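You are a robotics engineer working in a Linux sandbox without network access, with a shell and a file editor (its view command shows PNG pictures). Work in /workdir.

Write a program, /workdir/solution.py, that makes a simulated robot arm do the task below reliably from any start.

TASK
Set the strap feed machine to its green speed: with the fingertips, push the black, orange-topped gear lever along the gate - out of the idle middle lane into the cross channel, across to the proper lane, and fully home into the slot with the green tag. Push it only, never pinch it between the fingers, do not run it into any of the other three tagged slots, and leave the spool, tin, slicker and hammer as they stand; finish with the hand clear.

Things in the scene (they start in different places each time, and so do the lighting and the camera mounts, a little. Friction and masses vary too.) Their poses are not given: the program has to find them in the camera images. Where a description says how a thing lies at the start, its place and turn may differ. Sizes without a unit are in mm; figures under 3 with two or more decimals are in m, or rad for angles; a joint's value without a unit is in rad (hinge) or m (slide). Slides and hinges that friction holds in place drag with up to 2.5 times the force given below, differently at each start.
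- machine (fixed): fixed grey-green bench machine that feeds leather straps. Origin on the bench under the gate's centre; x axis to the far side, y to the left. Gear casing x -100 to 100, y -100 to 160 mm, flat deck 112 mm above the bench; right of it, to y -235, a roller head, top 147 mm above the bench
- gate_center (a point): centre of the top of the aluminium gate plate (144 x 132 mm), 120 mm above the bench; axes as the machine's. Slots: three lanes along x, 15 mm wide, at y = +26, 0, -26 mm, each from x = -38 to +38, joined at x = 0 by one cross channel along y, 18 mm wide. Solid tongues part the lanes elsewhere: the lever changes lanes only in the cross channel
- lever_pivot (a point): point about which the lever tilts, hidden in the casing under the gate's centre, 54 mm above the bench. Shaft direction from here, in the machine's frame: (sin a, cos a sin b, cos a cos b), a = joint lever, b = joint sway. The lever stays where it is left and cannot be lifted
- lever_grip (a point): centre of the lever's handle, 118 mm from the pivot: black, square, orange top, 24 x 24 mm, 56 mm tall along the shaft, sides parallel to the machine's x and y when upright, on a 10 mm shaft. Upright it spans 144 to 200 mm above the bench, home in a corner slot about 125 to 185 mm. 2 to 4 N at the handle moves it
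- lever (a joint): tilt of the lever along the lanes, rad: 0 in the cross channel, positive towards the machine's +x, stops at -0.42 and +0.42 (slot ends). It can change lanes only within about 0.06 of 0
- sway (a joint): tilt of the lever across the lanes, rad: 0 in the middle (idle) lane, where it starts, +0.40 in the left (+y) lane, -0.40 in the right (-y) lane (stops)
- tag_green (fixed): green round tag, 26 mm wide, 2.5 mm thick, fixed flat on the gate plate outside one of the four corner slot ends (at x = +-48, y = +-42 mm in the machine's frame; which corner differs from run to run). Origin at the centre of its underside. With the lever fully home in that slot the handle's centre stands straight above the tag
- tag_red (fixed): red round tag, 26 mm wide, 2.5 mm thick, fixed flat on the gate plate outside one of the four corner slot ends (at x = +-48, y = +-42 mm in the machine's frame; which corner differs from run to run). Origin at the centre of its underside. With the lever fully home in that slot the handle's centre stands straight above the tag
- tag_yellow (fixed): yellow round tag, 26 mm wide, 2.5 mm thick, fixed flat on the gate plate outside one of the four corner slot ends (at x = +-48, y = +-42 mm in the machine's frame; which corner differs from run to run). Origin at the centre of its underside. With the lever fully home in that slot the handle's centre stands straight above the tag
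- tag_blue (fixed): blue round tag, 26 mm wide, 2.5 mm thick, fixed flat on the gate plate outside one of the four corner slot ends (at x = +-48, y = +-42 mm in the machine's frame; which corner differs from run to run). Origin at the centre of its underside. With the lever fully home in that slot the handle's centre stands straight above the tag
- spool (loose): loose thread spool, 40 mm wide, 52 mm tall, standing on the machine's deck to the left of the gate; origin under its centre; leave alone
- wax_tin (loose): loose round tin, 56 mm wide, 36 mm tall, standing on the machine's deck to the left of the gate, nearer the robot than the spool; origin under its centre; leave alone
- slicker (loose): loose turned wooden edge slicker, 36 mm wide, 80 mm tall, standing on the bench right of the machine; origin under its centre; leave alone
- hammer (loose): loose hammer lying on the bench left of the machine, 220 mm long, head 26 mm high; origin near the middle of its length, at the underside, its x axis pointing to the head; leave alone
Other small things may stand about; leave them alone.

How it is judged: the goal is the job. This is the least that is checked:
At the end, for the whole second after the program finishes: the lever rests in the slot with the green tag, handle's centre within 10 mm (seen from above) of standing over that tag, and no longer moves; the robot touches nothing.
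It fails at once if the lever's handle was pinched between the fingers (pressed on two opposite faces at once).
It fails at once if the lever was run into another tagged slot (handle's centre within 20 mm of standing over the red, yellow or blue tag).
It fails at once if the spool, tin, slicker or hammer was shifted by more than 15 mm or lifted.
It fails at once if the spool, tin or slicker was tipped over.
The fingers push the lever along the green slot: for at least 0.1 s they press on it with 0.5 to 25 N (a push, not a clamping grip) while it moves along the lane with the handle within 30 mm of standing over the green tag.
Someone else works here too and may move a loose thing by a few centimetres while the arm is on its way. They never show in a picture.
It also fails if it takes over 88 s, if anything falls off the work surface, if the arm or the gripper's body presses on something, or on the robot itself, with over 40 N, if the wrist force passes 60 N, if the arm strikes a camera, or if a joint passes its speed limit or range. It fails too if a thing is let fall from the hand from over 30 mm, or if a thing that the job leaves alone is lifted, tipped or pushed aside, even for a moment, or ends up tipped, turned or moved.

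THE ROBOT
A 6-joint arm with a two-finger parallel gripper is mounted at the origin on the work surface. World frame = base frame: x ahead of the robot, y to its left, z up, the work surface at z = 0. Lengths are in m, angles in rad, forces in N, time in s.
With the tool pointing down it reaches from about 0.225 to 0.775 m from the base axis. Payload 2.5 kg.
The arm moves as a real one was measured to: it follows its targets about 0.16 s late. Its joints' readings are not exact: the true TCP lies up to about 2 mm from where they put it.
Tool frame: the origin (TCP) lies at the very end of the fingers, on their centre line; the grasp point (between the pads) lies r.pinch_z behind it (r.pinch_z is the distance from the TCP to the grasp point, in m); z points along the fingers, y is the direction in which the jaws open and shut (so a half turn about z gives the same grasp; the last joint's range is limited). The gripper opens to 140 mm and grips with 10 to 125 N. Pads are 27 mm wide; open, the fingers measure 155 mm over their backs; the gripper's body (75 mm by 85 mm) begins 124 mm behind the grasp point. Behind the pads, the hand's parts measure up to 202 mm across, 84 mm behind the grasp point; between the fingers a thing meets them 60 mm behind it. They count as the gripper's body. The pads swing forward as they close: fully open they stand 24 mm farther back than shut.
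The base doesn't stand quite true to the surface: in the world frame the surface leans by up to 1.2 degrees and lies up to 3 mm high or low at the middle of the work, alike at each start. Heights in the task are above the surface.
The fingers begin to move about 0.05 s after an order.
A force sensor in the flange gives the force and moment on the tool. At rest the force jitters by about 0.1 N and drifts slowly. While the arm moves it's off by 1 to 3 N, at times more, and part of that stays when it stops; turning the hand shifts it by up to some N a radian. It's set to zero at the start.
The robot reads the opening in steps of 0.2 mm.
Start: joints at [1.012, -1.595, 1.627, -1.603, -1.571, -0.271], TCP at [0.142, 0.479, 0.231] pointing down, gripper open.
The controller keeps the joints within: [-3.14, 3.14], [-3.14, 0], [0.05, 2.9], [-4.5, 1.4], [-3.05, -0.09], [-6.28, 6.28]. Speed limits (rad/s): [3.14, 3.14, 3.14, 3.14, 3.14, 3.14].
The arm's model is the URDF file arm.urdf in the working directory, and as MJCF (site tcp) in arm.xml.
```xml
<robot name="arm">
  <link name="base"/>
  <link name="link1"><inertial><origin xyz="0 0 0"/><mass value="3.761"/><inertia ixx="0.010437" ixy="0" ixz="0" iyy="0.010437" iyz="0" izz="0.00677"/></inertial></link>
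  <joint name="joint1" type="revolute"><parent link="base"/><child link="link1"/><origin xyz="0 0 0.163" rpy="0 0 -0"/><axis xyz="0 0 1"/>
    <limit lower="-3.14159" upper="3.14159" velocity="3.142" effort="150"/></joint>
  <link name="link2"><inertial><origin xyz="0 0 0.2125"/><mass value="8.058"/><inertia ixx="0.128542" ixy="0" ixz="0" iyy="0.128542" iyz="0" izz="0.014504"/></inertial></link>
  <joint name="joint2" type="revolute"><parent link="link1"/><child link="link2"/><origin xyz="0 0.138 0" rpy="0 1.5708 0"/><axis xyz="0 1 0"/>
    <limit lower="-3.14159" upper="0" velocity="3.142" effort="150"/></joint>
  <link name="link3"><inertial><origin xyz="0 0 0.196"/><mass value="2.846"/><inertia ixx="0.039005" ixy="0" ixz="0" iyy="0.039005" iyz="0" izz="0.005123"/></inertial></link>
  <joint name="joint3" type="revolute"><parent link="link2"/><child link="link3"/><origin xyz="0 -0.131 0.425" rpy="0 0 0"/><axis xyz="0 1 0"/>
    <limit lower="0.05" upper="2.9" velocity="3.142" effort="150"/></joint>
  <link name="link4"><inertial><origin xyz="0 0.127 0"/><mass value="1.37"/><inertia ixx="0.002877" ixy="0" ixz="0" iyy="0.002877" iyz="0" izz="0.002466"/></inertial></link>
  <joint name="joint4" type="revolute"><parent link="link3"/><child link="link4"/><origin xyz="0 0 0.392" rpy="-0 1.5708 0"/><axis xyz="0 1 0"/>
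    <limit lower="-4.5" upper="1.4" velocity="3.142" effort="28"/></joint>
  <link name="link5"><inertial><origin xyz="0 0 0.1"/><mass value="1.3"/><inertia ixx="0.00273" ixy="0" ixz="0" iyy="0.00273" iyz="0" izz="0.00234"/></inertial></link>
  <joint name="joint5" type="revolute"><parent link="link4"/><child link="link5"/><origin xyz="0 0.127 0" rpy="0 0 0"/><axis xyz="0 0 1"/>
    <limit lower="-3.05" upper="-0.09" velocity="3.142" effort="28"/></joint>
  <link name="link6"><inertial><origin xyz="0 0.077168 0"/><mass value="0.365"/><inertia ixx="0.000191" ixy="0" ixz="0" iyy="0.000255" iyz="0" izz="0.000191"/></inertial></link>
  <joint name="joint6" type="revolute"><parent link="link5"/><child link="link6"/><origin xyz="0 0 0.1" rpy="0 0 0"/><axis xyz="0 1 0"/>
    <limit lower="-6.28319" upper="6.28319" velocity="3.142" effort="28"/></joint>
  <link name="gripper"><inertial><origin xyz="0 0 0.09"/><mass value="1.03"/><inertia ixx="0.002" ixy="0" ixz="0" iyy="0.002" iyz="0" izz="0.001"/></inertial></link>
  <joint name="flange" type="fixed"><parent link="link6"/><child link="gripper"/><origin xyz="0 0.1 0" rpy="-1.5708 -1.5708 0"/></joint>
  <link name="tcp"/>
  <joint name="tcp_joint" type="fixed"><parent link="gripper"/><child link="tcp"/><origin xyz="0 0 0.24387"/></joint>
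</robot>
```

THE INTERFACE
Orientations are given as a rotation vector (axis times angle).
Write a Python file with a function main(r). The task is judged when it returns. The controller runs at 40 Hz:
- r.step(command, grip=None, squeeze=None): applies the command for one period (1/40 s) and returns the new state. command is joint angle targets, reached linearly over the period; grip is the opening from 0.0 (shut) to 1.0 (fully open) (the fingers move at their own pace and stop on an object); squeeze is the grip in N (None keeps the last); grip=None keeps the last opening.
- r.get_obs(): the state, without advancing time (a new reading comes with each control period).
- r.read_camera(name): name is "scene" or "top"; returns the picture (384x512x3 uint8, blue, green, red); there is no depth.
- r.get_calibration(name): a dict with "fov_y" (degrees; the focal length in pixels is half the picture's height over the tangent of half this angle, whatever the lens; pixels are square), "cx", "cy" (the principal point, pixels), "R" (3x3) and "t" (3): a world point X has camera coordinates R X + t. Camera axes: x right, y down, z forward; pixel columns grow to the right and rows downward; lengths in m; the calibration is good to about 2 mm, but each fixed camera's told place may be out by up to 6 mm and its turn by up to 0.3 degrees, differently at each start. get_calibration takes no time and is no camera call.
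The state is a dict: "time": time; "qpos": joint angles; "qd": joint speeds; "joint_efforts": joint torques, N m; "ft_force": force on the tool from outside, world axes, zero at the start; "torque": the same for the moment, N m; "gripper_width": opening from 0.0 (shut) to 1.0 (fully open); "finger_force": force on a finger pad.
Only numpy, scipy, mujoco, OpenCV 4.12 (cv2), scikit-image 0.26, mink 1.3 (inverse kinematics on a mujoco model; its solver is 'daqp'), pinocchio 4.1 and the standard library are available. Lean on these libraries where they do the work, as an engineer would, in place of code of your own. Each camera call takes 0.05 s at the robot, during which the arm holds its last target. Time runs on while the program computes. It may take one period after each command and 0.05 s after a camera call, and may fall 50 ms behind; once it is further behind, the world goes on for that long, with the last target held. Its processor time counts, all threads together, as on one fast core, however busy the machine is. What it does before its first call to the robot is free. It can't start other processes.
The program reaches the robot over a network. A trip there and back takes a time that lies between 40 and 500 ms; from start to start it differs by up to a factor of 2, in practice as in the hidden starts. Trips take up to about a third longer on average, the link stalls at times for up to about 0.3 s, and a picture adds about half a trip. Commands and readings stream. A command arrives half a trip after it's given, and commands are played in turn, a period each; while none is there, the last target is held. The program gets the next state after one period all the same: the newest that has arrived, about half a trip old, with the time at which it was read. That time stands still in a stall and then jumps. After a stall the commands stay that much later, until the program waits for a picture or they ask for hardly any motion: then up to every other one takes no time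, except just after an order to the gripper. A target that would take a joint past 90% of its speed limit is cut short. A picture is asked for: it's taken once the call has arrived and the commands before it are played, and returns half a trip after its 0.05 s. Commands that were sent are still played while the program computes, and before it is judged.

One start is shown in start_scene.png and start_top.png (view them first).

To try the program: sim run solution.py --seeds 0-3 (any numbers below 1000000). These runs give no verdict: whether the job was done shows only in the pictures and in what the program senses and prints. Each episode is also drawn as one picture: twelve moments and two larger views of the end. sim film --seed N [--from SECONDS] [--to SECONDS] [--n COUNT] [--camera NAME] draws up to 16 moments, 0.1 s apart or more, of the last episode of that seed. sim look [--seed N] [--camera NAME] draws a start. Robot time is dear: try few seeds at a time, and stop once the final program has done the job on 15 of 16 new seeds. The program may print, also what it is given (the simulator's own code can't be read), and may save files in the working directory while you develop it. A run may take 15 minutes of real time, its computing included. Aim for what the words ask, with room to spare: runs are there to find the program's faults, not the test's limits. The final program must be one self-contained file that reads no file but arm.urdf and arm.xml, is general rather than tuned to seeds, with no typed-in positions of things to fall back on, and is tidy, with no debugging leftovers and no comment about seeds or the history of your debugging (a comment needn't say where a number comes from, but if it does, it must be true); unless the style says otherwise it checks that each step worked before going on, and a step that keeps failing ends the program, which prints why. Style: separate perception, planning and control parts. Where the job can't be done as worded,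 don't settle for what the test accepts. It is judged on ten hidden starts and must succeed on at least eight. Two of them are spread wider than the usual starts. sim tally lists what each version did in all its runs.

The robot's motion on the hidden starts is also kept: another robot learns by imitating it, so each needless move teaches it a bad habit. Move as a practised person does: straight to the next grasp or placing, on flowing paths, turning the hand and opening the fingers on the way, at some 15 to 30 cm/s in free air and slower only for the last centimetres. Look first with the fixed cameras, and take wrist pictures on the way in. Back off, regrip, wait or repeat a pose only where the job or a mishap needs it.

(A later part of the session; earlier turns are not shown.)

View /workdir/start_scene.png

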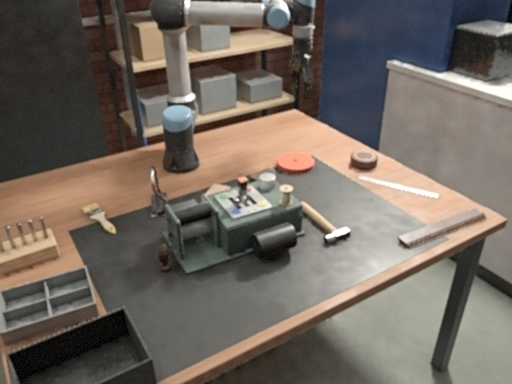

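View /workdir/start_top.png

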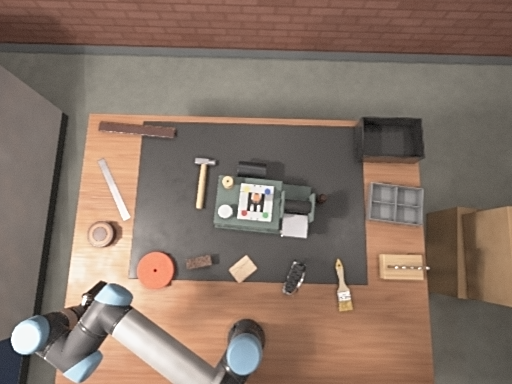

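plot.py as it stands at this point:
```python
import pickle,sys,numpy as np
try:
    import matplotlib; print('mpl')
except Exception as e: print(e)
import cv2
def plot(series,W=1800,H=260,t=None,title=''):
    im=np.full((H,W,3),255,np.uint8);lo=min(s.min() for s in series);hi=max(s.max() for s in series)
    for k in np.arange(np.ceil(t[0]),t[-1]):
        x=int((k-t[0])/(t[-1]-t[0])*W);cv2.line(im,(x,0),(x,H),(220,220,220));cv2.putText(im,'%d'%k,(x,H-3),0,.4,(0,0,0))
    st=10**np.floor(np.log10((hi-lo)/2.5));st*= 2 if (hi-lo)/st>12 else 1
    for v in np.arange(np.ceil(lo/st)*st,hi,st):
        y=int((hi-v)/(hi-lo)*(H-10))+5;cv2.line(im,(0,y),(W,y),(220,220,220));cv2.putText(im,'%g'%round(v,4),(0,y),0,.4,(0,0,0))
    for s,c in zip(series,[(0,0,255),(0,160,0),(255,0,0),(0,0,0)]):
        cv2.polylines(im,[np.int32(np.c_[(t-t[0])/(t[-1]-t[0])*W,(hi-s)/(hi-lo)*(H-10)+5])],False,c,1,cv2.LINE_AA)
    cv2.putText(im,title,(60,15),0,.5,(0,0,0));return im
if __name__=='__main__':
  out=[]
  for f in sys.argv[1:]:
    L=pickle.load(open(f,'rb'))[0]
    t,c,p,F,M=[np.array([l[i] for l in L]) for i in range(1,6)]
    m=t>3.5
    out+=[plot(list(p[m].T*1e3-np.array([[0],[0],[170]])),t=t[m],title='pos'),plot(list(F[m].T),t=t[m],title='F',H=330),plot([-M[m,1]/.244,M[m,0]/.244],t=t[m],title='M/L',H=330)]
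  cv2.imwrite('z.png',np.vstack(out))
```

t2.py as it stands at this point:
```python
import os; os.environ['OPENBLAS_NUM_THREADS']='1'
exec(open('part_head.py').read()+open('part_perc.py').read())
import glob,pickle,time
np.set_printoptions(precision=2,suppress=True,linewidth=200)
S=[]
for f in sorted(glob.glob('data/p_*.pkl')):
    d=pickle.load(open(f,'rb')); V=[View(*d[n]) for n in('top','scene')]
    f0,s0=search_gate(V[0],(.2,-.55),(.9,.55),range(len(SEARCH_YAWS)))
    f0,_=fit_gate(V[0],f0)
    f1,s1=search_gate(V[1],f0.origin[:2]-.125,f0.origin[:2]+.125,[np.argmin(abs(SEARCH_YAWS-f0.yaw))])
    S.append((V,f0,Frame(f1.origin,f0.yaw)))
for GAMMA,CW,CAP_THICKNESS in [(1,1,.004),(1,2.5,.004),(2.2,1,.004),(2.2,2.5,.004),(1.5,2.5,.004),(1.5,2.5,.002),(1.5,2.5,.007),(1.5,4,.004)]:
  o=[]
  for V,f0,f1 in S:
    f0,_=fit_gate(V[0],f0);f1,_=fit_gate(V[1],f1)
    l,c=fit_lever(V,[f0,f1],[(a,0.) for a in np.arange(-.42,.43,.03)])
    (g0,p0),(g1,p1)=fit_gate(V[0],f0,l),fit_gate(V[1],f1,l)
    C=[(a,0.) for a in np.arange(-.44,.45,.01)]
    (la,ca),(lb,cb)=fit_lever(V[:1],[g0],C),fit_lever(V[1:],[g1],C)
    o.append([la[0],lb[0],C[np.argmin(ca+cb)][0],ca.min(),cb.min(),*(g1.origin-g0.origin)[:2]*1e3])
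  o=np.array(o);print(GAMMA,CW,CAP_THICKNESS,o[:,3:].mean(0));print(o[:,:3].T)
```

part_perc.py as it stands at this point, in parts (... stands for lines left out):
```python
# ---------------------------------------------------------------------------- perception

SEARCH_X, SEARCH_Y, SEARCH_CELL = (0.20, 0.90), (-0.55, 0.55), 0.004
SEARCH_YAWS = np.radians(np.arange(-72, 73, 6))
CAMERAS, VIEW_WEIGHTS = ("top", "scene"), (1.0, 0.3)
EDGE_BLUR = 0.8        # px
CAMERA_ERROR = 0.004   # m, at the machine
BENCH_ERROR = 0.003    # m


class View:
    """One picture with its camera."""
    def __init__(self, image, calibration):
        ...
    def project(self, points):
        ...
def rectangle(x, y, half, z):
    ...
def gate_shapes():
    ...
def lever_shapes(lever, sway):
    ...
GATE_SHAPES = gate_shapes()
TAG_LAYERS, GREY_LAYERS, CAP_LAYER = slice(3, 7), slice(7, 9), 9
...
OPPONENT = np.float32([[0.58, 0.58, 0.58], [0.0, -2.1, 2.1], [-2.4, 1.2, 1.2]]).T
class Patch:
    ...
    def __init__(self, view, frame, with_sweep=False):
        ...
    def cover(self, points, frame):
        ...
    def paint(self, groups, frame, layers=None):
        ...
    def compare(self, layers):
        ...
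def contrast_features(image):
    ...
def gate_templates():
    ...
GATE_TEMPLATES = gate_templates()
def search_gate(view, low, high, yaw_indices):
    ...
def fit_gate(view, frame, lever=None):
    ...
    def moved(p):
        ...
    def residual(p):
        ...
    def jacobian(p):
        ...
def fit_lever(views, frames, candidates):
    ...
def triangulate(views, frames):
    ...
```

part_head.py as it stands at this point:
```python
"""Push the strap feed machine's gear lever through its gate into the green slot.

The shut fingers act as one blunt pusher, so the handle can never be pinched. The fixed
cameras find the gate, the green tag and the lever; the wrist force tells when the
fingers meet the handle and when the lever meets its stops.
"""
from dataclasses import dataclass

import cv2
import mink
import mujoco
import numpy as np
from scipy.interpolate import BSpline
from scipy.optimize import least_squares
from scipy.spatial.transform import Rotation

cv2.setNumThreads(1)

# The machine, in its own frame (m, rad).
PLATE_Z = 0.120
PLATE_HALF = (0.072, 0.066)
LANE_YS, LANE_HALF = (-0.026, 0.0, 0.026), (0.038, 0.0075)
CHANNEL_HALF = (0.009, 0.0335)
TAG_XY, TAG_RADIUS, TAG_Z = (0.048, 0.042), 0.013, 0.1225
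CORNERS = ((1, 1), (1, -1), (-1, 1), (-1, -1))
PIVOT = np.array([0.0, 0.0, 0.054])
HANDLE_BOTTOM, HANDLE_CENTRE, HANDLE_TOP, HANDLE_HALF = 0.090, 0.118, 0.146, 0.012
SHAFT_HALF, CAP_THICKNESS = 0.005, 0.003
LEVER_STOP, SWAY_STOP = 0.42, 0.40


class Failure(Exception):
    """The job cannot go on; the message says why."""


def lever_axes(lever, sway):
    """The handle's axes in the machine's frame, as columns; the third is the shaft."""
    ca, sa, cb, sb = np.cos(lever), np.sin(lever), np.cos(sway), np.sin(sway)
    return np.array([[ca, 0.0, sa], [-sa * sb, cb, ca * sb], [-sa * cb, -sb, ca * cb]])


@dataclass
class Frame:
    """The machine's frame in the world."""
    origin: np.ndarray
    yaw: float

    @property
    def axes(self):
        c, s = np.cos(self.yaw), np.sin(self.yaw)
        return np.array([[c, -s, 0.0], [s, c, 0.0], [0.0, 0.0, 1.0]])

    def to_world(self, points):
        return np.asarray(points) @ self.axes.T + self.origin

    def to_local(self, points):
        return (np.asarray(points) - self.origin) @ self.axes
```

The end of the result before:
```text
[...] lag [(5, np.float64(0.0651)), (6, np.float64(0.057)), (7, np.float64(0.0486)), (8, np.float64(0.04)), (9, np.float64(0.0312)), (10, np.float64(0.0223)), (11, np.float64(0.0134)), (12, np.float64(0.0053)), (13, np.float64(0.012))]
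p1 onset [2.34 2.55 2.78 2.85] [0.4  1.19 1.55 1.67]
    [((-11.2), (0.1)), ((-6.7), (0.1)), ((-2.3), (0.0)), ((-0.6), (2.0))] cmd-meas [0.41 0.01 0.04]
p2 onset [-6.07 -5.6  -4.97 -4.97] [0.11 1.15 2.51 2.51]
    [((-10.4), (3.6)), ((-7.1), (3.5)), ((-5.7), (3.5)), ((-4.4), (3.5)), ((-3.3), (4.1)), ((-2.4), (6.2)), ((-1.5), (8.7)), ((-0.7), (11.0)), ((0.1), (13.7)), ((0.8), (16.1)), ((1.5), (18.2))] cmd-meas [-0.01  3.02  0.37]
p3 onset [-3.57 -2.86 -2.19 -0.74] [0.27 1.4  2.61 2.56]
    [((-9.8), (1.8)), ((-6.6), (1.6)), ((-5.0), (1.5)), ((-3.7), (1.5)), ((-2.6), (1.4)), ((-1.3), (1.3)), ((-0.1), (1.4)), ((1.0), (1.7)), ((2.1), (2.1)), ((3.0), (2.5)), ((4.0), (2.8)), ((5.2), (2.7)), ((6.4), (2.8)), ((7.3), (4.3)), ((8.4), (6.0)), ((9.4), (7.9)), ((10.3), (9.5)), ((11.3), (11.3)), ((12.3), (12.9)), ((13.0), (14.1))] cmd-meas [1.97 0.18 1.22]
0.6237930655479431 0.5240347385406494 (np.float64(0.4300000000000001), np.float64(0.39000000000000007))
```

```bash
cd /workdir; python - <<'E'
s=open('part_perc.py').read()
s=s.replace('SEARCH_X, SEARCH_Y, SEARCH_CELL = (0.20, 0.90), (-0.55, 0.55), 0.004','SEARCH_LOW, SEARCH_HIGH, SEARCH_CELL = (0.20, -0.55), (0.90, 0.55), 0.004')
s=s.replace('EDGE_BLUR =','MIN_MATCH = 0.5        # template correlation, seen from the top camera\nMIN_GREEN_LEAD = 15.0  # of the green tag over the next greenest\nEDGE_BLUR =')
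s+='''

def gate_positions():
    """(lever, sway) pairs covering everywhere the gate lets the lever go."""
    lanes = [(a, b) for b in (-SWAY_STOP, 0.0, SWAY_STOP)
             for a in np.linspace(-LEVER_STOP, LEVER_STOP, 22)]
    return lanes + [(0.0, b) for b in np.linspace(-SWAY_STOP, SWAY_STOP, 21)]


class Perception:
    """Finds the machine once, and the lever whenever the arm is out of the cameras' way."""

    def __init__(self, robot):
        self.robot = robot
        self.views, self.frames = [], []

    def take_pictures(self):
        self.views = [View(self.robot.read_camera(name), self.robot.get_calibration(name))
                      for name in CAMERAS]

    def survey(self):
        """The machine's frame, the idling lever's (lever, sway) and the green tag's corner."""
        self.take_pictures()
        top, scene = self.views
        rough, match = search_gate(top, SEARCH_LOW, SEARCH_HIGH, range(len(SEARCH_YAWS)))
        if match < MIN_MATCH:
            raise Failure(f"no gate in the top picture (best match {match:.2f})")
        above = fit_gate(top, rough)[0]
        rough, _ = search_gate(scene, above.origin[:2] - 0.125, above.origin[:2] + 0.125,
                               [np.argmin(np.abs(SEARCH_YAWS - above.yaw))])
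        self.frames = [above, fit_gate(scene, Frame(rough.origin, above.yaw))[0]]

        pose = fit_lever(self.views, self.frames, [p for p in gate_positions() if p[1] == 0])
        pose = fit_lever(self.views, self.frames,
                         [(pose[0] + da, 0.0) for da in np.linspace(-0.03, 0.03, 13)])
        self.frames[0], palette = fit_gate(top, above, pose)
        redness = palette[TAG_LAYERS, 1]
        green, runner_up = np.argsort(redness)[:2]
        if redness[runner_up] - redness[green] < MIN_GREEN_LEAD:
            raise Failure("cannot tell which tag is the green one")
        return triangulate(self.views, self.frames), pose, CORNERS[green]

    def find_lever(self):
        """The lever's (lever, sway), anywhere in the gate."""
        self.take_pictures()
        a, b = fit_lever(self.views, self.frames, gate_positions())
        steps = np.linspace(-0.045, 0.045, 7)
        return fit_lever(self.views, self.frames,
                         [(a + da, b + db) for da in steps for db in steps])


'''
open('part_perc.py','w').write(s)
E
cat > part_plan.py <<'E'
# ------------------------------------------------------------------------------ planning
# Paths are those of the fingertips (the TCP) in the machine's frame. The hand points down,
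# with its jaws along the machine's y axis.

ALONG, ACROSS = 0, 1
UP = np.array([0.0, 0.0, 1.0])
FINGERS_HALF = (0.0135, 0.0075)  # the shut fingertips, along and across the lanes
OVERLAP = 0.024                  # fingertips this far below the handle's top
STANDOFF = 0.016                 # straight run up to the handle, for the cameras' error
TRAVEL_Z = 0.270
IN_CHANNEL, IN_LANE = 0.03, 0.06  # rad
HOME_WITHIN = 0.007
WRIST_Z, PARK_ASIDE = 0.65, 0.17


@dataclass
class Stroke:
    """One push: tilts the lever along or across the lanes, the other tilt staying as it is."""
    name: str
    axis: int
    start: float
    end: float
    other: float
    to_stop: bool

    @property
    def direction(self):
        return np.sign(self.end - self.start) * np.eye(3)[self.axis]

    def tip(self, tilt):
        """Where the fingertips are when they touch the handle at this tilt."""
        sign = self.direction[self.axis]
        c, s = np.cos(tilt), np.sin(tilt)
        if sign * tilt <= 0:  # leaning towards the fingers: its top edge meets their side
            height = HANDLE_TOP * c - HANDLE_HALF * abs(s) - OVERLAP
            face = HANDLE_TOP * s - sign * HANDLE_HALF * c
        else:                 # leaning away: their lower edge meets its face
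            height = (HANDLE_TOP - OVERLAP) * c + HANDLE_HALF * abs(s)
            lowest = height - FINGERS_HALF[1 - self.axis] * abs(np.sin(self.other))
            face = (lowest * s - sign * HANDLE_HALF) / c
        point = PIVOT + height * np.cos(self.other) * UP
        point[self.axis] = face - sign * FINGERS_HALF[self.axis]
        point[1 - self.axis] = height * np.sin(self.other)
        return point

    def track(self):
        """The fingertips' path with the handle, so that they do not rub on it."""
        return np.array([self.tip(tilt) for tilt in np.linspace(self.start, self.end, 30)])

    def run_up(self):
        """Last control points of a path that flows into this stroke."""
        touch = self.tip(self.start)
        return [touch - (STANDOFF + 0.010) * self.direction, touch - STANDOFF * self.direction]


def plan_strokes(pose, corner):
    """The pushes that take the lever from this (lever, sway) to the slot in that corner."""
    lever, sway = pose
    home, lane = corner[0] * LEVER_STOP, corner[1] * SWAY_STOP
    strokes = []
    if abs(sway - lane) > IN_LANE:
        if abs(lever) > IN_CHANNEL:
            strokes.append(Stroke("into the cross channel", ALONG, lever, 0.0, sway, False))
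        strokes.append(Stroke("across to the lane", ACROSS, sway, lane, 0.0, True))
        lever = 0.0
    elif abs(lever - home) < IN_CHANNEL or abs(lever) > LEVER_STOP:
        return [Stroke("against the lane's side", ACROSS, sway * 0.9, lane, lever, True)]
    strokes.append(Stroke("home into the slot", ALONG, lever, home, lane, True))
    return strokes


def miss_distance(pose, corner):
    """How far the handle's centre is from standing over the tag in that corner."""
    centre = HANDLE_CENTRE * lever_axes(*pose)[:2, 2]
    return np.linalg.norm(centre - np.multiply(corner, TAG_XY))


def curve(points):
    """A smooth path from the first to the last control point, rounding off the others."""
    knots = np.r_[0, 0, np.linspace(0, 1, len(points) - 1), 1, 1]
    return BSpline(knots, np.array(points), 2)(np.linspace(0, 1, 40 * len(points)))


def at_height(point, z):
    return np.array([point[0], point[1], z])


def path_in(tip, stroke):
    """Over the things on the machine and down beside the handle."""
    outer, inner = stroke.run_up()
    above = at_height(outer, TRAVEL_Z)
    on_the_way = above + (at_height(tip, TRAVEL_Z) - above) * 0.3
    return curve([tip, on_the_way, above, outer, inner])


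def path_round(tip, done, stroke):
    """Off the face just pushed and round the handle's edge to the next one."""
    outer, inner = stroke.run_up()
    back = tip - 0.020 * done.direction
    corner = outer.copy()
    corner[done.axis] = back[done.axis]
    return curve([tip, back, corner, outer, inner])


def path_out(tip, done, park):
    """Off the handle, up, and aside."""
    back = tip - 0.020 * done.direction
    return curve([tip, back, at_height(back, TRAVEL_Z), park])


def parking_place(frame, camera):
    """Where the hand waits so that the arm passes right of the camera's sight of the gate."""
    gate = frame.to_world(PLATE_Z * UP)
    sight = gate + (camera - gate) * (WRIST_Z - gate[2]) / (camera[2] - gate[2])
    right = np.cross(sight, UP) / np.hypot(*sight[:2])
    return at_height(frame.to_local(sight + PARK_ASIDE * right), TRAVEL_Z)


E
cat > part_ctrl.py <<'E'
# ------------------------------------------------------------------------------- control

PERIOD = 1 / 40
TRAVEL_SPEED, TRAVEL_ACCEL = 0.28, 0.6
TOUCH_SPEED, PUSH_SPEED, CREEP_SPEED, PUSH_ACCEL = 0.04, 0.07, 0.012, 0.25
REACTION_TIME = 0.45   # from a command to the reading that shows it, with room to spare
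MOMENT_ARM = 0.33      # wrist moment per newton of sideways force at the fingertips
TOUCH_FORCE, JAM_FORCE, BUMP_FORCE = 0.9, 14.0, 20.0
DRAG_SPAN = 0.005      # the lever's drag is measured over this first part of a stroke
STOP_EARLY, STOP_LATE = 0.010, 0.018
ATTEMPTS = 3


class StepFailed(Exception):
    """A motion did not go as planned; a fresh look may put it right."""


def pace(path, end_speed):
    """Distances along a path, one per period, within the speed and acceleration limits."""
    segments = np.diff(path, axis=0)
    lengths = np.linalg.norm(segments, axis=1)
    bend = np.linalg.norm(np.diff(segments / lengths[:, None], axis=0), axis=1) / lengths[1:]
    speed = np.r_[0.0, np.minimum(TRAVEL_SPEED, np.sqrt(TRAVEL_ACCEL / (bend + 1e-9))), end_speed]
    distance = np.r_[0.0, np.cumsum(lengths)]
    ramp = 2 * TRAVEL_ACCEL * distance
    squared = np.minimum.accumulate(speed ** 2 - ramp) + ramp
    squared = np.minimum.accumulate((squared + ramp)[::-1])[::-1] - ramp
    speed = np.sqrt(np.maximum(squared, 0.0))
    times = np.r_[0.0, np.cumsum(2 * lengths / (speed[1:] + speed[:-1]))]
    ticks = np.linspace(0, times[-1], int(np.ceil(times[-1] / PERIOD)) + 1)[1:]
    return np.interp(ticks, times, distance), distance


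def sample(at, abscissae, points):
    return np.array([np.interp(at, abscissae, column) for column in points.T]).T


class Arm:
    """Streams fingertip targets to the robot and keeps its latest readings, in world axes."""

    def __init__(self, robot):
        self.robot = robot
        model = mujoco.MjModel.from_xml_path("arm.xml")
        self.commanded, self.measured = mink.Configuration(model), mink.Configuration(model)
        self.task = mink.FrameTask("tcp", "site", position_cost=1.0, orientation_cost=1.0)
        self.state = robot.get_obs()
        self.commanded.update(self.state["qpos"])
        pose = self.commanded.get_transform_frame_to_world("tcp", "site")
        self.target = self.tip = pose.translation()
        self.yaw = pose.rotation().compute_yaw_radians()
        self.sideways_force = np.zeros(3)
        self.stale_periods = 0
        self.grip_order = None

    def shut_fingers(self):
        """The fingers shut during the next move."""
        self.grip_order = 0.0

    def step(self, target):
        rotation = mink.SO3.from_rpy_radians(np.pi, 0.0, self.yaw)
        self.task.set_target(mink.SE3.from_rotation_and_translation(rotation, target))
        for _ in range(2):
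            change = mink.solve_ik(self.commanded, [self.task], 1.0, "daqp", damping=1e-6)
            self.commanded.integrate_inplace(change, 1.0)
        state = self.robot.step(self.commanded.q, grip=self.grip_order)
        self.stale_periods = self.stale_periods + 1 if state["time"] == self.state["time"] else 0
        self.target, self.state, self.grip_order = target, state, None
        self.measured.update(state["qpos"])
        self.tip = self.measured.get_transform_frame_to_world("tcp", "site").translation()
        # The moment is far steadier than the force while the arm moves.
        self.sideways_force = np.cross(UP, state["torque"]) / MOMENT_ARM

    def follow(self, path, yaw, end_speed=0.0, guarded=True):
        """Run along a path, turning the hand on the way; returns the force read in free air."""
        ticks, distance = pace(path, end_speed)
        turn = np.clip(ticks / (0.8 * distance[-1]), 0, 1)
        yaws = self.yaw + (yaw - self.yaw) * turn ** 2 * (3 - 2 * turn)
        forces, before = [], self.state["ft_force"]
        for target, self.yaw in zip(sample(ticks, distance, path), yaws):
            self.step(target)
            forces.append(self.sideways_force)
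            if guarded and self.state["ft_force"][2] - before[2] > BUMP_FORCE:
                raise StepFailed("the fingers came down on something")
        return np.median(forces, axis=0)

    def settle(self):
        """Let the arm catch up with its target."""
        for _ in range(40):
            if np.linalg.norm(self.tip - self.target) < 0.02:
                return
            self.step(self.target)


def touch_speed(stroke):
    """Slow enough that the touch is felt before a short stroke is over."""
    length = (stroke.tip(stroke.end) - stroke.tip(stroke.start)) @ stroke.direction
    return np.clip(length / REACTION_TIME, CREEP_SPEED, TOUCH_SPEED)


def push(arm, frame, stroke, free_force):
    """Run up to the handle and carry out the stroke, measured from where it is first felt.

    The machine's frame is shifted to agree with that touch.
    """
    forward = frame.axes @ stroke.direction
    track = frame.to_world(stroke.track())
    marks = track @ forward
    place, speed = arm.target @ forward, touch_speed(stroke)
    last_free, touched, drag = arm.tip @ forward, False, 0.0
    while True:
        reached = arm.tip @ forward
        force = (free_force - arm.sideways_force) @ forward
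        if not touched and force > TOUCH_FORCE and reached > marks[0] - STANDOFF:
            shift = (reached + last_free) / 2 - marks[0]
            frame.origin = frame.origin + shift * forward
            track, marks, touched = track + shift * forward, marks + shift, True
        if not touched:
            if reached > marks[0] + STANDOFF:
                raise StepFailed("the handle was not where it was seen")
            last_free, wanted = reached, touch_speed(stroke)
        else:
            if reached < marks[0] + DRAG_SPAN:
                drag = max(drag, force)
            if force > min(1.3 * drag + 2.5, JAM_FORCE):
                if stroke.to_stop and reached > marks[-1] - STOP_EARLY:
                    return
                raise StepFailed(f"the lever jammed {1000 * (marks[-1] - reached):.0f} mm short")
            if reached > marks[-1] + STOP_LATE:
                raise StepFailed("the lever met no stop")
            if not stroke.to_stop and place >= marks[-1]:
                return
            braking = np.sqrt(2 * PUSH_ACCEL * max(marks[-1] - place - speed * PERIOD, 0.0))
            running_free = reached > marks[0] + 2 * DRAG_SPAN
            wanted = np.clip(braking, CREEP_SPEED, PUSH_SPEED if running_free else TOUCH_SPEED)
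        if arm.stale_periods > 3:  # the link has stalled: do not push on blind
            wanted = 0.0
        speed = min(wanted, speed + PUSH_ACCEL * PERIOD)
        place += speed * PERIOD
        target = arm.target + 0.5 * (sample(place, marks, track) - arm.target)
        arm.step(target + (place - target @ forward) * forward)


def shift_lever(arm, frame, strokes, camera):
    """Carry out the strokes in one flow and take the hand away; returns what went wrong."""
    trouble, done = None, None
    try:
        for stroke in strokes:
            tip = frame.to_local(arm.target)
            path = path_round(tip, done, stroke) if done else path_in(tip, stroke)
            done = stroke
            free_force = arm.follow(frame.to_world(path), frame.yaw, touch_speed(stroke))
            if arm.state["gripper_width"] > 0.02:
                raise StepFailed("the fingers are not shut")
            push(arm, frame, stroke, free_force)
    except StepFailed as error:
        trouble = f"pushing {done.name}, {error}"
    path = path_out(frame.to_local(arm.target), done, parking_place(frame, camera))
    arm.follow(frame.to_world(path), frame.yaw, guarded=False)
    arm.settle()
    return trouble


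def first_look(perception):
    for tries_left in reversed(range(ATTEMPTS)):
        try:
            return perception.survey()
        except Failure:
            if not tries_left:
                raise


def set_green_speed(robot):
    arm, perception = Arm(robot), Perception(robot)
    frame, pose, corner = first_look(perception)
    arm.shut_fingers()
    for _ in range(ATTEMPTS):
        trouble = shift_lever(arm, frame, plan_strokes(pose, corner), perception.views[0].position)
        pose = perception.find_lever()
        miss = miss_distance(pose, corner)
        if miss < HOME_WITHIN:
            print(f"The lever is home in the green slot, {1000 * miss:.1f} mm from over the tag.")
            return
        print(f"The handle is {1000 * miss:.0f} mm from over the green tag"
              + (f": {trouble}." if trouble else "."))
    raise Failure(f"the lever is not home after {ATTEMPTS} attempts")


def main(r):
    try:
        set_green_speed(r)
    except Failure as error:
        print(f"Stopped: {error}.")
E
cat > part_dev.py <<'E'

import pickle,time
LOG=[];TAG=['go'];INFO=[];PICS=[]
_step=Arm.step
def step(self,t):
    _step(self,t);LOG.append((TAG[0],self.state['time'],np.array(t),self.tip.copy(),self.state['ft_force'],self.state['torque']))
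Arm.step=step
_push=push
FR=[]
def push(arm,frame,s,ff):
    if not FR:FR.append(Frame(frame.origin.copy(),frame.yaw))
    o=frame.origin.copy();TAG[0]=s.name;n=len(LOG);t0=arm.state['time']
    try:_push(arm,frame,s,ff)
    finally:
        fw=frame.axes@s.direction;TAG[0]='go'
        f=np.array([(ff-np.cross(UP,l[5])/MOMENT_ARM)@fw for l in LOG[n:]]);u=np.array([l[3]@fw for l in LOG[n:]])
        c=frame.to_world(s.tip(s.start))@fw
        pre=f[u<c-.001];dr=f[(u>c+.002)&(u<c+.03)]
        print('%-22s %.2f t=%.1f-%.1f shift %.1f end %.1f pre %.2f drag %.1f/%.1f'%(s.name,s.start,t0,arm.state['time'],(frame.origin-o)@fw*1e3,(arm.tip-frame.to_world(s.tip(s.end)))@fw*1e3,pre.max() if len(pre) else -9,np.median(dr) if len(dr) else -1,dr.max() if len(dr) else -1))
_tp=Perception.take_pictures
def tp(self):
    _tp(self);PICS.append({n:(v.image,self.robot.get_calibration(n)) for n,v in zip(CAMERAS,self.views)})
Perception.take_pictures=tp
_fl=Perception.find_lever
def fl(self):
    p=_fl(self);print('seen',np.round(p,3));return p
Perception.find_lever=fl
_sv=Perception.survey
def sv(self):
    p=_sv(self);print(p[0].origin.round(3),round(np.degrees(p[0].yaw)),np.round(p[1],3),p[2]);return p
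Perception.survey=sv
_main=main
def main(r):
    _main(r)
    F=FR[0];k='%d_%d'%(F.origin[0]*1e3,F.origin[1]*1e3)
    pickle.dump(([(l[0],l[1],F.to_local(l[2]),F.to_local(l[3]),l[4]@F.axes,l[5]@F.axes) for l in LOG],PICS),open('data/r_%s.pkl'%k,'wb'));print(k)
E
cat > mk.sh <<'E'
cat part_head.py part_perc.py part_plan.py part_ctrl.py > solution.py; cat solution.py part_dev.py > dev.py
E
sh mk.sh
cat > clear.py <<'E'
exec(open('solution.py').read())
# clearance of the finger block from the handle along the free paths
g=np.linspace(-1,1,9);H=np.array([[i*.012,j*.012,s] for i in g for j in g if max(abs(i),abs(j))==1 for s in np.linspace(.09,.146,29)])
def clr(path,a,b):
    P=H@lever_axes(a,b).T+PIVOT
    d=P[None]-path[:,None]
    e=np.stack([abs(d[...,0])-.0135,abs(d[...,1])-.0075,-d[...,2]],-1)
    return np.linalg.norm(np.maximum(e,0),axis=-1).min(1)
import itertools
w={}
def rec(k,v):w[k]=min(w.get(k,9),v)
for yaw,o,a,c in itertools.product((-.8,0,.8),((.45,-.25),(.68,0),(.5,.3)),(-.42,-.2,0,.2,.42),CORNERS):
    F=Frame(np.array([*o,0]),yaw);S=plan_strokes((a,0),c)
    p=path_in(F.to_local([.142,.479,.231]),S[0]);rec('in',clr(p,a,0).min());rec('in z over deck',p[(p[:,1]>.06)][:,2].min());rec('-T',-len(pace(p,.04)[0])/40)
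    for s0,s1 in zip(S,S[1:]):
        p=path_round(s0.tip(s0.end)+(.008*s0.direction if s0.to_stop else 0),s0,s1);pose=(0,s0.end if s0.axis else 0)
        cl=clr(p,*pose);rec('round%d'%s0.axis,cl[len(p)//4:].min());rec('-Tr',-len(pace(p,.04)[0])/40)
    s=S[-1];p=path_out(s.tip(s.end)+.009*s.direction,s,parking_place(F,np.array([.37,0,1.4])));cl=clr(p,s.end,s.other);rec('out',cl[len(p)//4:].min());rec('-To',-len(pace(p,0)[0])/40)
print(w)
E
python clear.py
```

```text
Traceback (most recent call last):
  File "/workdir/clear.py", line 14, in <module>
    p=path_in(F.to_local([.142,.479,.231]),S[0]);rec('in',clr(p,a,0).min());rec('in z over deck',p[(p[:,1]>.06)][:,2].min());rec('-T',-len(pace(p,.04)[0])/40)
                                                                                                 ~~~~~~~~~~~~~~~~~~~~~~~~^^
ValueError: zero-size array to reduction operation minimum which has no identity
```

```bash
cd /workdir; python - <<'E'
s=open('part_plan.py').read()
a=s.index("    elif abs(lever - home)");b=s.index('    strokes.append(Stroke("home')
open('part_plan.py','w').write(s[:a]+s[b:])
s=open('part_perc.py').read()
s=s.replace('''        return fit_lever(self.views, self.frames,
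                         [(a + da, b + db) for da in steps for db in steps])
''','''        pose = fit_lever(self.views, self.frames,
                         [(a + da, b + db) for da in steps for db in steps])
        return np.clip(pose, (-LEVER_STOP, -SWAY_STOP), (LEVER_STOP, SWAY_STOP))
''')
open('part_perc.py','w').write(s)
E
sh mk.sh; sed -i 's/p\[(p\[:,1\]>.06)\]\[:,2\].min()/p[(p[:,1]>.06)][:,2].min(initial=1)/' clear.py; python clear.py
```

```text
{'in': np.float64(0.016), 'in z over deck': np.float64(0.231), '-T': -4.1, 'round0': np.float64(0.016000000000000004), '-Tr': -1.0, 'round1': np.float64(0.00943651664219276), 'out': np.float64(0.010716113497890166), '-To': -2.15}
```

```bash
cd /workdir; sim run dev.py --seeds 0-3
```

```text
seed 0: ran (15.74 s, 0.25 s of it while the program computed)
  peaks (forces smoothed over 0.04 s; joint_speed as a share of its limit): {'wrist_N': 11.9, 'joint_speed': 0.22}
  printed:
    [ 0.521 -0.038  0.001] -28 [0.36 0.  ] (-1, 1)
    into the cross channel 0.36 t=4.0-5.4 shift -3.4 end -8.4 pre 0.51 drag 4.8/6.4
    across to the lane     0.00 t=6.4-8.6 shift -0.2 end 4.3 pre 0.11 drag 2.0/2.4
    home into the slot     0.00 t=9.5-12.1 shift -2.3 end 9.1 pre 0.46 drag 4.1/4.4
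    seen [-0.42  0.4 ]
    The lever is home in the green slot, 0.1 mm from over the tag.
    520_-37
seed 1: ran (13.24 s, 0.26 s of it while the program computed)
  peaks (forces smoothed over 0.04 s; joint_speed as a share of its limit): {'wrist_N': 14.74, 'joint_speed': 0.19}
  printed:
    [ 0.629  0.157 -0.003] 10 [-0.025  0.   ] (1, 1)
    across to the lane     0.00 t=3.7-5.8 shift -5.5 end 3.6 pre 0.14 drag 3.6/4.7
    home into the slot     0.00 t=6.7-9.2 shift -0.8 end 8.1 pre 0.64 drag 3.1/3.5
    seen [0.42  0.385]
    The lever is home in the green slot, 1.5 mm from over the tag.
    629_156
seed 2: ran (16.32 s, 0.21 s of it while the program computed)
  peaks (forces smoothed over 0.04 s; joint_speed as a share of its limit): {'wrist_N': 16.63, 'joint_speed': 0.2}
  printed:
    [0.563 0.019 0.001] -11 [0.305 0.   ] (1, -1)
    into the cross channel 0.30 t=4.0-5.5 shift 0.5 end -17.6 pre 0.15 drag 3.8/4.0
    across to the lane     0.00 t=6.6-9.2 shift 2.4 end 6.3 pre 0.49 drag 3.4/4.7
    home into the slot     0.00 t=10.1-12.6 shift 3.1 end 4.7 pre 0.86 drag 3.7/4.1
    seen [ 0.42 -0.4 ]
    The lever is home in the green slot, 0.1 mm from over the tag.
    562_18
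seed 3: ran (15.35 s, 0.33 s of it while the program computed)
  peaks (forces smoothed over 0.04 s; joint_speed as a share of its limit): {'wrist_N': 14.5, 'joint_speed': 0.21}
  printed:
    [ 0.566 -0.038 -0.002] 23 [0.18 0.  ] (-1, 1)
    into the cross channel 0.18 t=3.9-5.1 shift 0.2 end -6.9 pre 0.14 drag 3.2/3.3
    across to the lane     0.00 t=6.1-8.4 shift 2.4 end 4.3 pre 0.28 drag 3.9/4.6
    home into the slot     0.00 t=9.3-11.7 shift -1.5 end 6.8 pre 0.11 drag 2.9/3.2
    seen [-0.42  0.37]
    The lever is home in the green slot, 3.0 mm from over the tag.
    566_-38
seed 0 drawn, picture: /workdir/pics/film_20_0.png
seed 1 drawn, picture: /workdir/pics/film_20_1.png
seed 2 drawn, picture: /workdir/pics/film_20_2.png
seed 3 drawn, picture: /workdir/pics/film_20_3.png
4 run
```

```bash
cd /workdir; cat > plot2.py <<'E'
from plot import *
out=[]
for f in sys.argv[1:]:
    L=pickle.load(open(f,'rb'))[0]
    t,c,p,F,M=[np.array([l[i] for l in L]) for i in range(1,6)]
    m=(t>3.)&(t<t[-1]-1.2)
    out+=[plot(list(p[m].T*1e3-np.array([[0],[0],[170]])),t=t[m],title='pos '+f,H=220),plot([-M[m,1]/.33,M[m,0]/.33,F[m,2]],t=t[m],title='M/L, Fz',H=280)]
    tg=np.array([l[0] for l in L]);i=np.nonzero(tg=='into the cross channel')[0]
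    if len(i):
        d=np.sign(c[i[-1],0]-c[i[0],0]);print(f,'cmd end',c[i[-1],0]*d*1e3,'meas peak',(p[i[0]:i[-1]+25,0]*d).max()*1e3)
    print('max dt',np.diff(t).max())
cv2.imwrite('z.png',np.vstack(out))
E
python plot2.py data/r_*
```

View /workdir/z.png

View /workdir/pics/film_20_3.png

```text
No module named 'matplotlib'
data/r_520_-37.pkl cmd end -28.7567878617761 meas peak -30.61405920387844
max dt 0.08330000000000126
data/r_562_18.pkl cmd end -24.874898567535052 meas peak -26.658313117040237
max dt 0.17499999999999982
data/r_566_-38.pkl cmd end -25.036643522761857 meas peak -26.648384056907016
max dt 0.10829999999999984
max dt 0.06660000000000021
```

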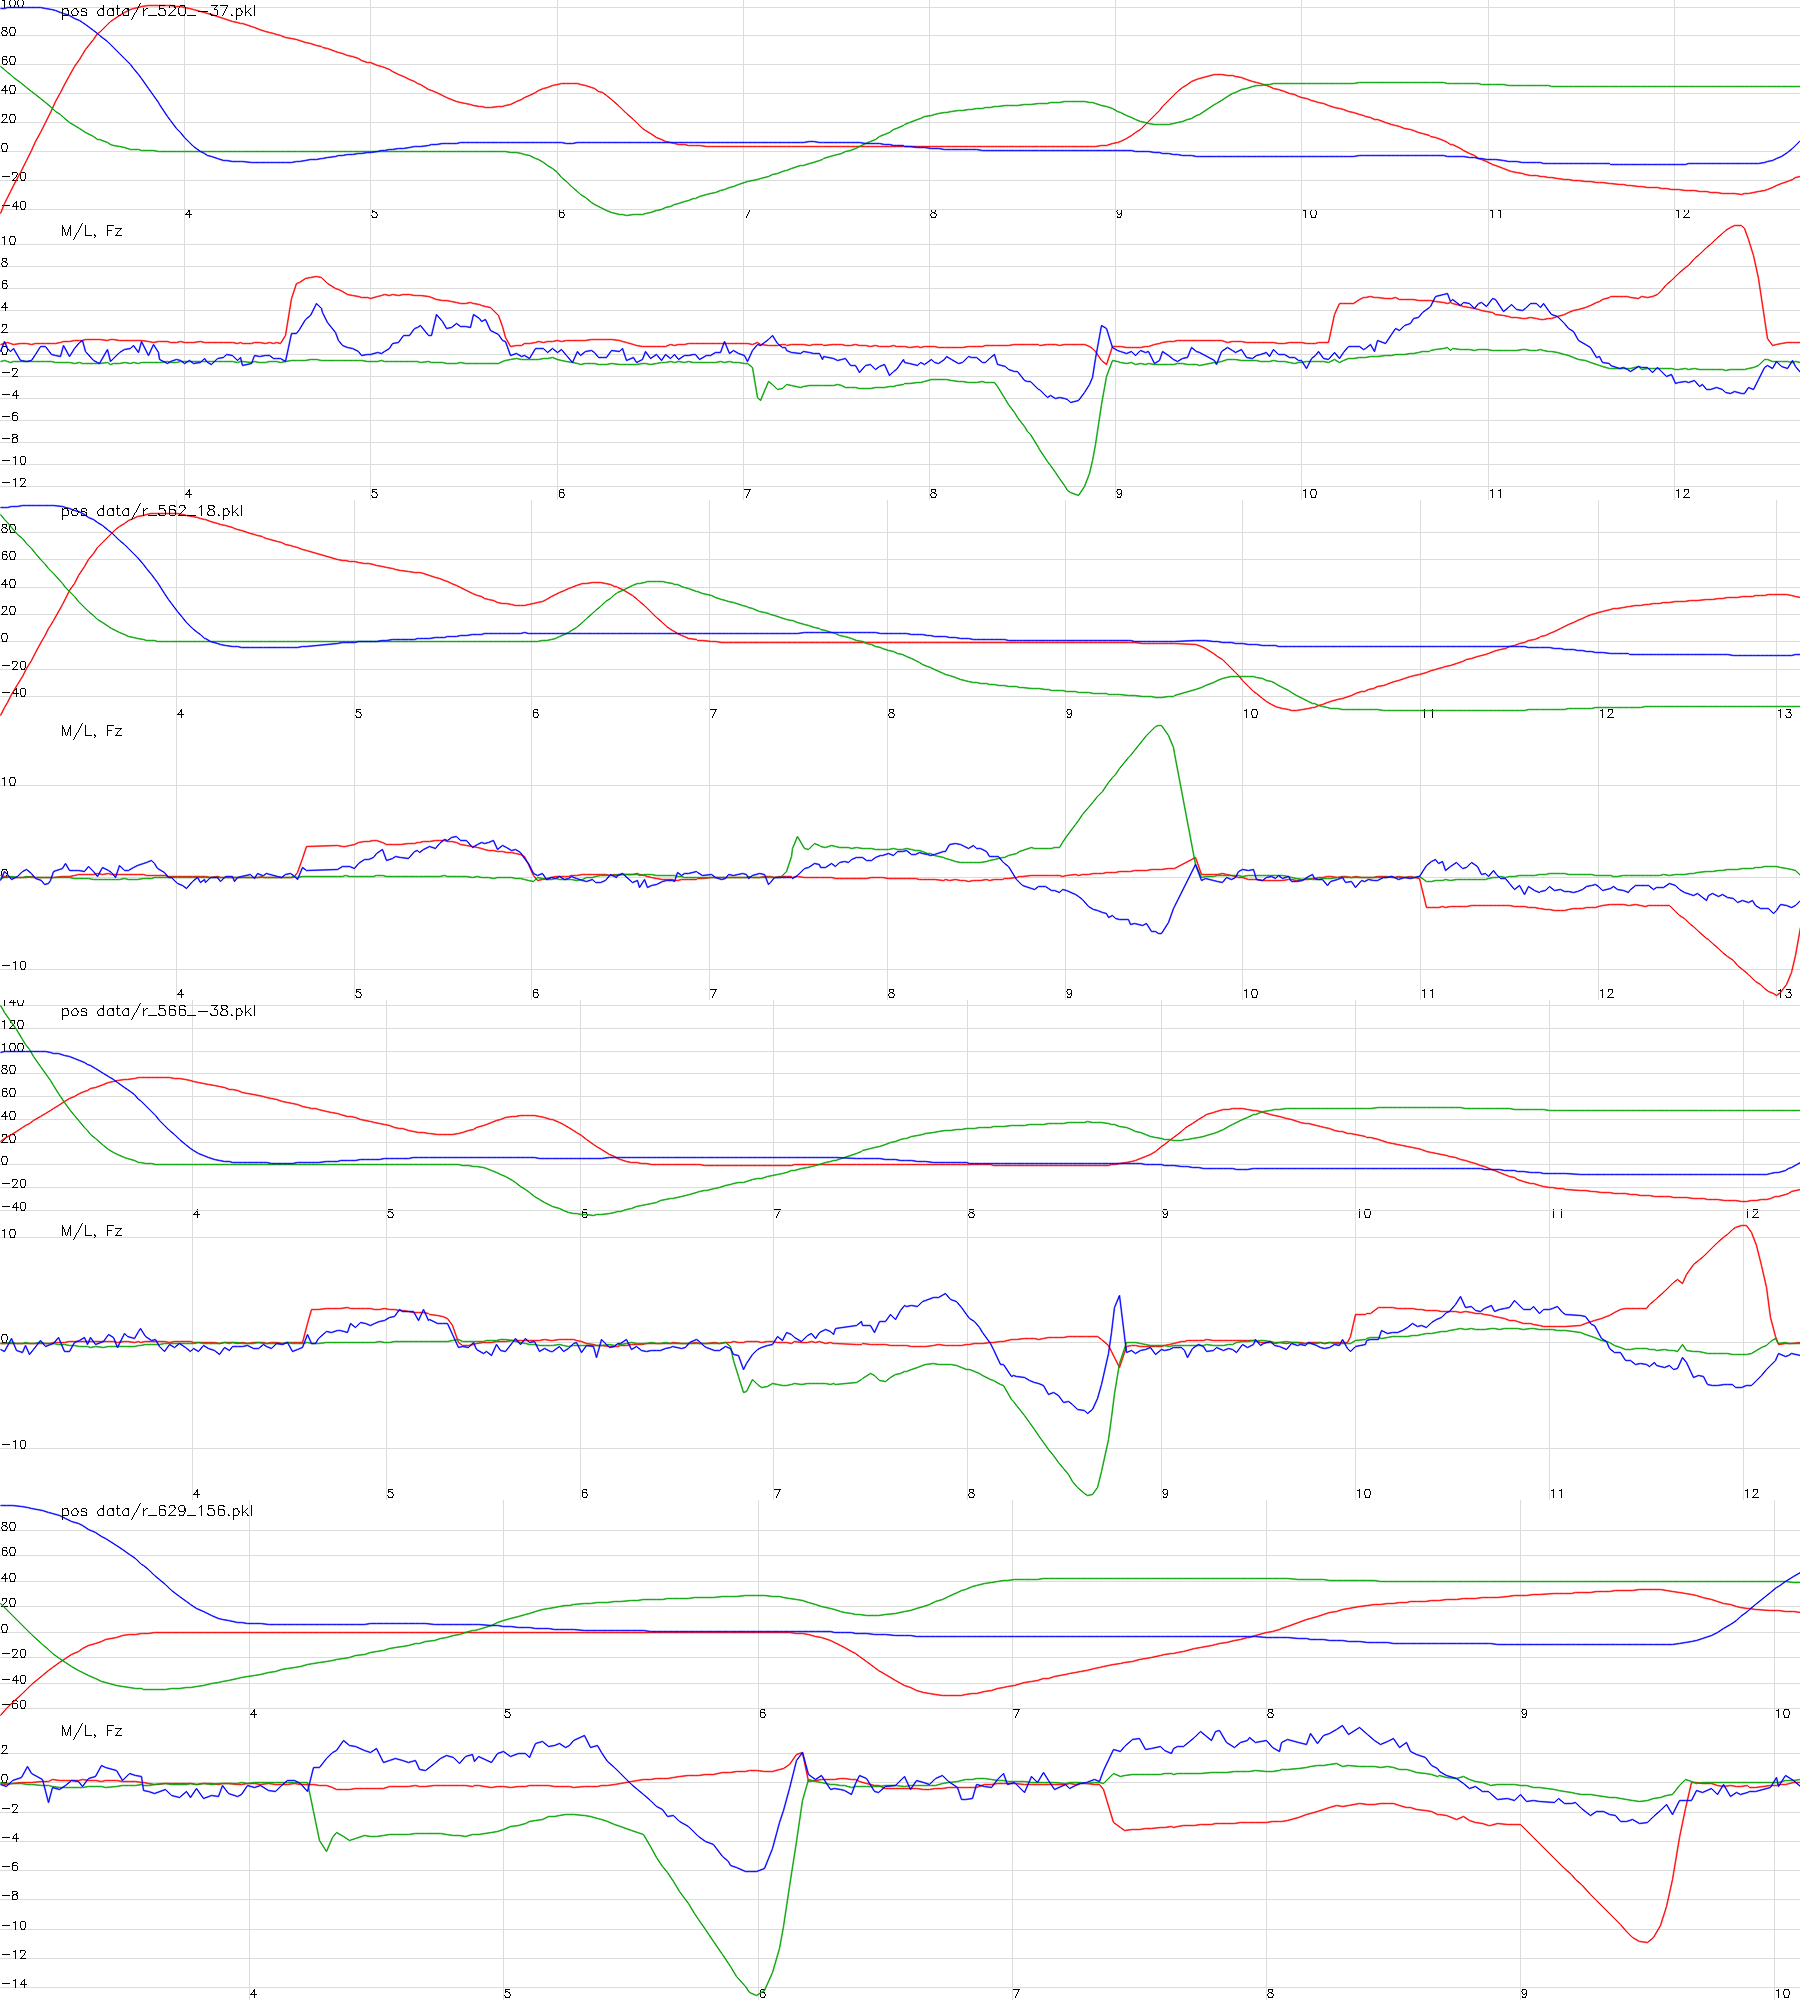

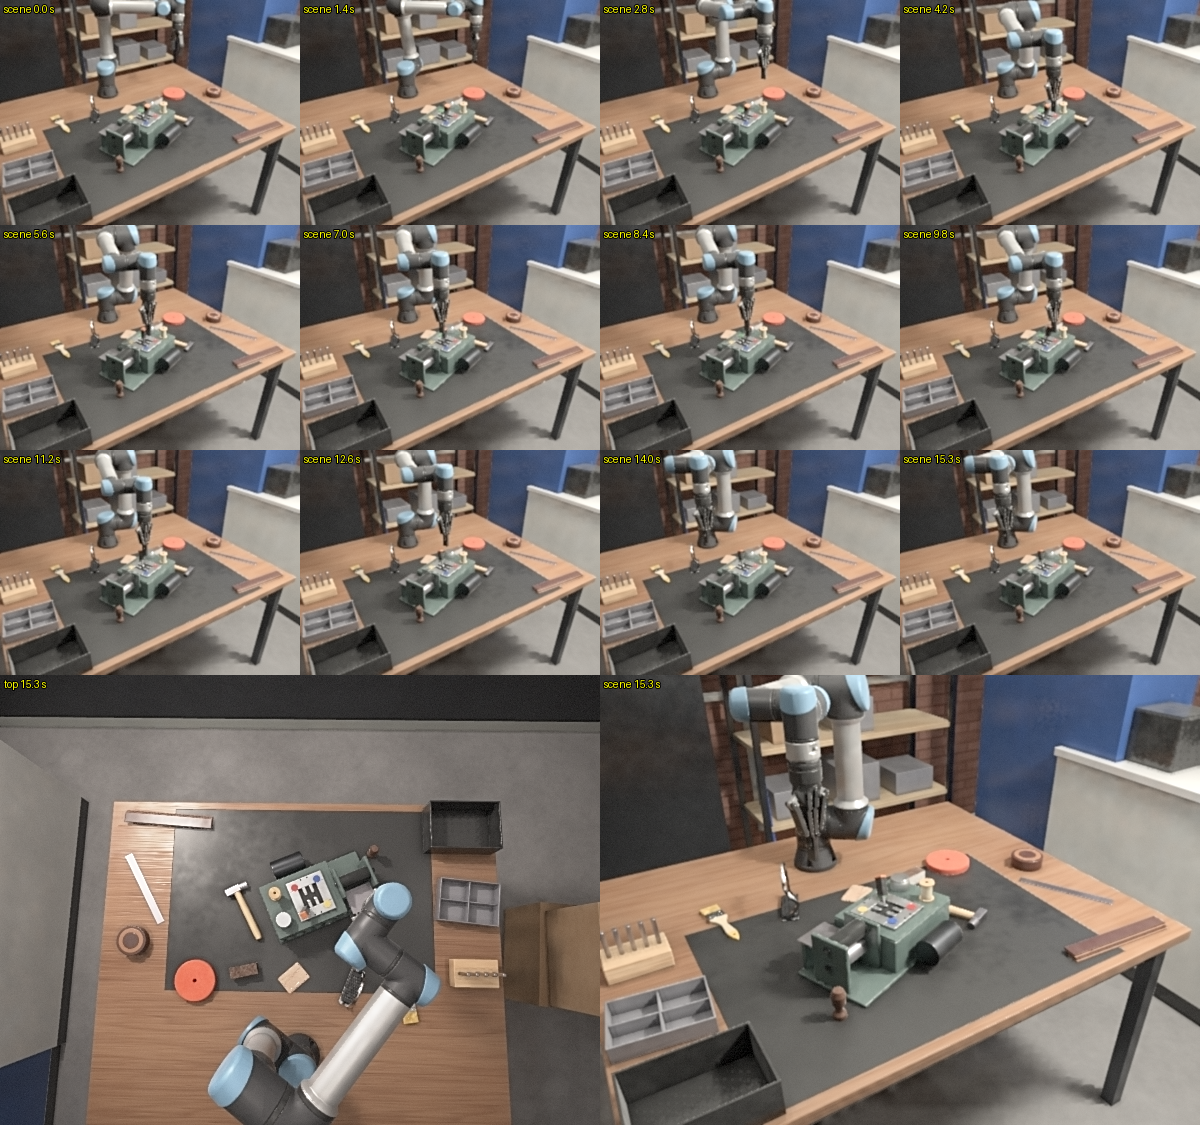

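```bash
cd /workdir; python - <<'E'
s=open('part_ctrl.py').read()
def rep(a,b):
    global s
    assert a in s,a
    s=s.replace(a,b)
rep('STOP_EARLY, STOP_LATE','FOLLOW_THROUGH = 0.002  # the arm rounds off the end of a stroke by about this much\nSTOP_EARLY, STOP_LATE')
rep('ATTEMPTS = 3','SQUEEZE = 30.0\nATTEMPTS = 3')
rep('''        self.sideways_force = np.zeros(3)
''','''        self.sideways_forces = deque([np.zeros(3)], maxlen=15)
''')
rep("self.grip_order = None\n","self.grip_order = {}\n")
rep("self.grip_order = 0.0",'self.grip_order = {"grip": 0.0, "squeeze": SQUEEZE}')
rep("grip=self.grip_order)","**self.grip_order)")
rep("target, state, None","target, state, {}")
rep('''        # The moment is far steadier than the force while the arm moves.
        self.sideways_force = np.cross(UP, state["torque"]) / MOMENT_ARM
''','''        if not self.stale_periods:
            # The moment is far steadier than the force while the arm moves.
            self.sideways_forces.append(np.cross(UP, state["torque"]) / MOMENT_ARM)
''')
rep("; returns the force read in free air.",".")
rep('forces, before = [], self.state["ft_force"]','before = self.state["ft_force"]')
rep("            forces.append(self.sideways_force)\n","")
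a=s.index("        return np.median(forces");b=s.index("\n\ndef touch_speed")
s=s[:a]+s[b:]
rep("    arm.settle()\n","")
rep("stroke, free_force):","stroke):")
rep("free_force = arm.follow","arm.follow")
rep("push(arm, frame, stroke, free_force)","push(arm, frame, stroke)")
rep('''        force = (free_force - arm.sideways_force) @ forward
''','''        if not touched:
            free_force = np.median(arm.sideways_forces, axis=0)
        force = (free_force - arm.sideways_forces[-1]) @ forward
''')
rep('''            if not stroke.to_stop and place >= marks[-1]:
''','''            to_go = marks[-1] + FOLLOW_THROUGH - place
            if not stroke.to_stop and to_go <= 0:
''')
rep("max(marks[-1] - place - speed * PERIOD, 0.0)","max(to_go - speed * PERIOD, 0.0)")
open('part_ctrl.py','w').write(s)
s=open('part_head.py').read()
rep("from dataclasses","from collections import deque\nfrom dataclasses")
rep("from scipy.spatial.transform import Rotation\n","")
rep("wrist force tells","wrist sensor tells")
open('part_head.py','w').write(s)
s=open('part_dev.py').read()
rep("push(arm,frame,s,ff):","push(arm,frame,s):")
rep("try:_push(arm,frame,s,ff)","ff=np.median(arm.sideways_forces,axis=0)\n    try:_push(arm,frame,s)")
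open('part_dev.py','w').write(s)
E
sh mk.sh
# fault A: lever wrongly believed to be in the channel -> sideways jam on a tongue
cat dev.py > faultA.py; cat >> faultA.py <<'E'
_ps=plan_strokes;N=[0]
def plan_strokes(pose,c):
    N[0]+=1
    S=_ps(pose,c)
    if N[0]==1: S[0].end=np.sign(pose[0])*0.13
    return S
E
# fault B: machine believed 10 mm further in x and y than seen
cat dev.py > faultB.py; cat >> faultB.py <<'E'
_tri=triangulate
def triangulate(v,f):
    F=_tri(v,f);F.origin=F.origin+[.009,.009,0];return F
E
sim run faultA.py --seeds 2; sim run faultB.py --seeds 1
```

```text
seed 2: ran (22.39 s, 0.3 s of it while the program computed)
  peaks (forces smoothed over 0.04 s; joint_speed as a share of its limit): {'wrist_N': 24.32, 'joint_speed': 0.2}
  printed:
    [0.563 0.019 0.001] -11 [0.305 0.   ] (1, -1)
    into the cross channel 0.30 t=4.0-5.2 shift 0.5 end -8.8 pre -0.10 drag 3.3/3.8
    across to the lane     0.00 t=6.3-7.5 shift 3.1 end -35.8 pre 0.05 drag 3.3/10.6
    seen [ 0.045 -0.225]
    The handle is 45 mm from over the green tag: pushing across to the lane, the lever jammed 36 mm short.
    into the cross channel 0.04 t=11.7-12.9 shift -5.4 end -3.8 pre 0.01 drag 2.8/2.9
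    across to the lane     -0.23 t=13.9-15.6 shift 0.5 end 5.1 pre -0.00 drag 2.9/8.2
    home into the slot     0.00 t=16.6-18.8 shift -0.6 end 3.3 pre 0.06 drag 3.1/3.4
    seen [ 0.42 -0.4 ]
    The lever is home in the green slot, 0.1 mm from over the tag.
    562_18
seed 2 drawn, picture: /workdir/pics/film_21_2.png
1 run
seed 1: ran (12.51 s, 0.25 s of it while the program computed)
  peaks (forces smoothed over 0.04 s; joint_speed as a share of its limit): {'wrist_N': 15.05, 'joint_speed': 0.19}
  printed:
    [ 0.638  0.166 -0.003] 10 [-0.025  0.   ] (1, 1)
    across to the lane     0.00 t=3.7-5.4 shift -12.7 end 3.7 pre -0.13 drag 3.3/4.4
    home into the slot     0.00 t=6.4-8.5 shift -11.5 end 8.3 pre 0.06 drag 2.6/2.9
    seen [0.42  0.385]
    The lever is home in the green slot, 1.5 mm from over the tag.
    638_165
seed 1 drawn, picture: /workdir/pics/film_22_1.png
1 run
```

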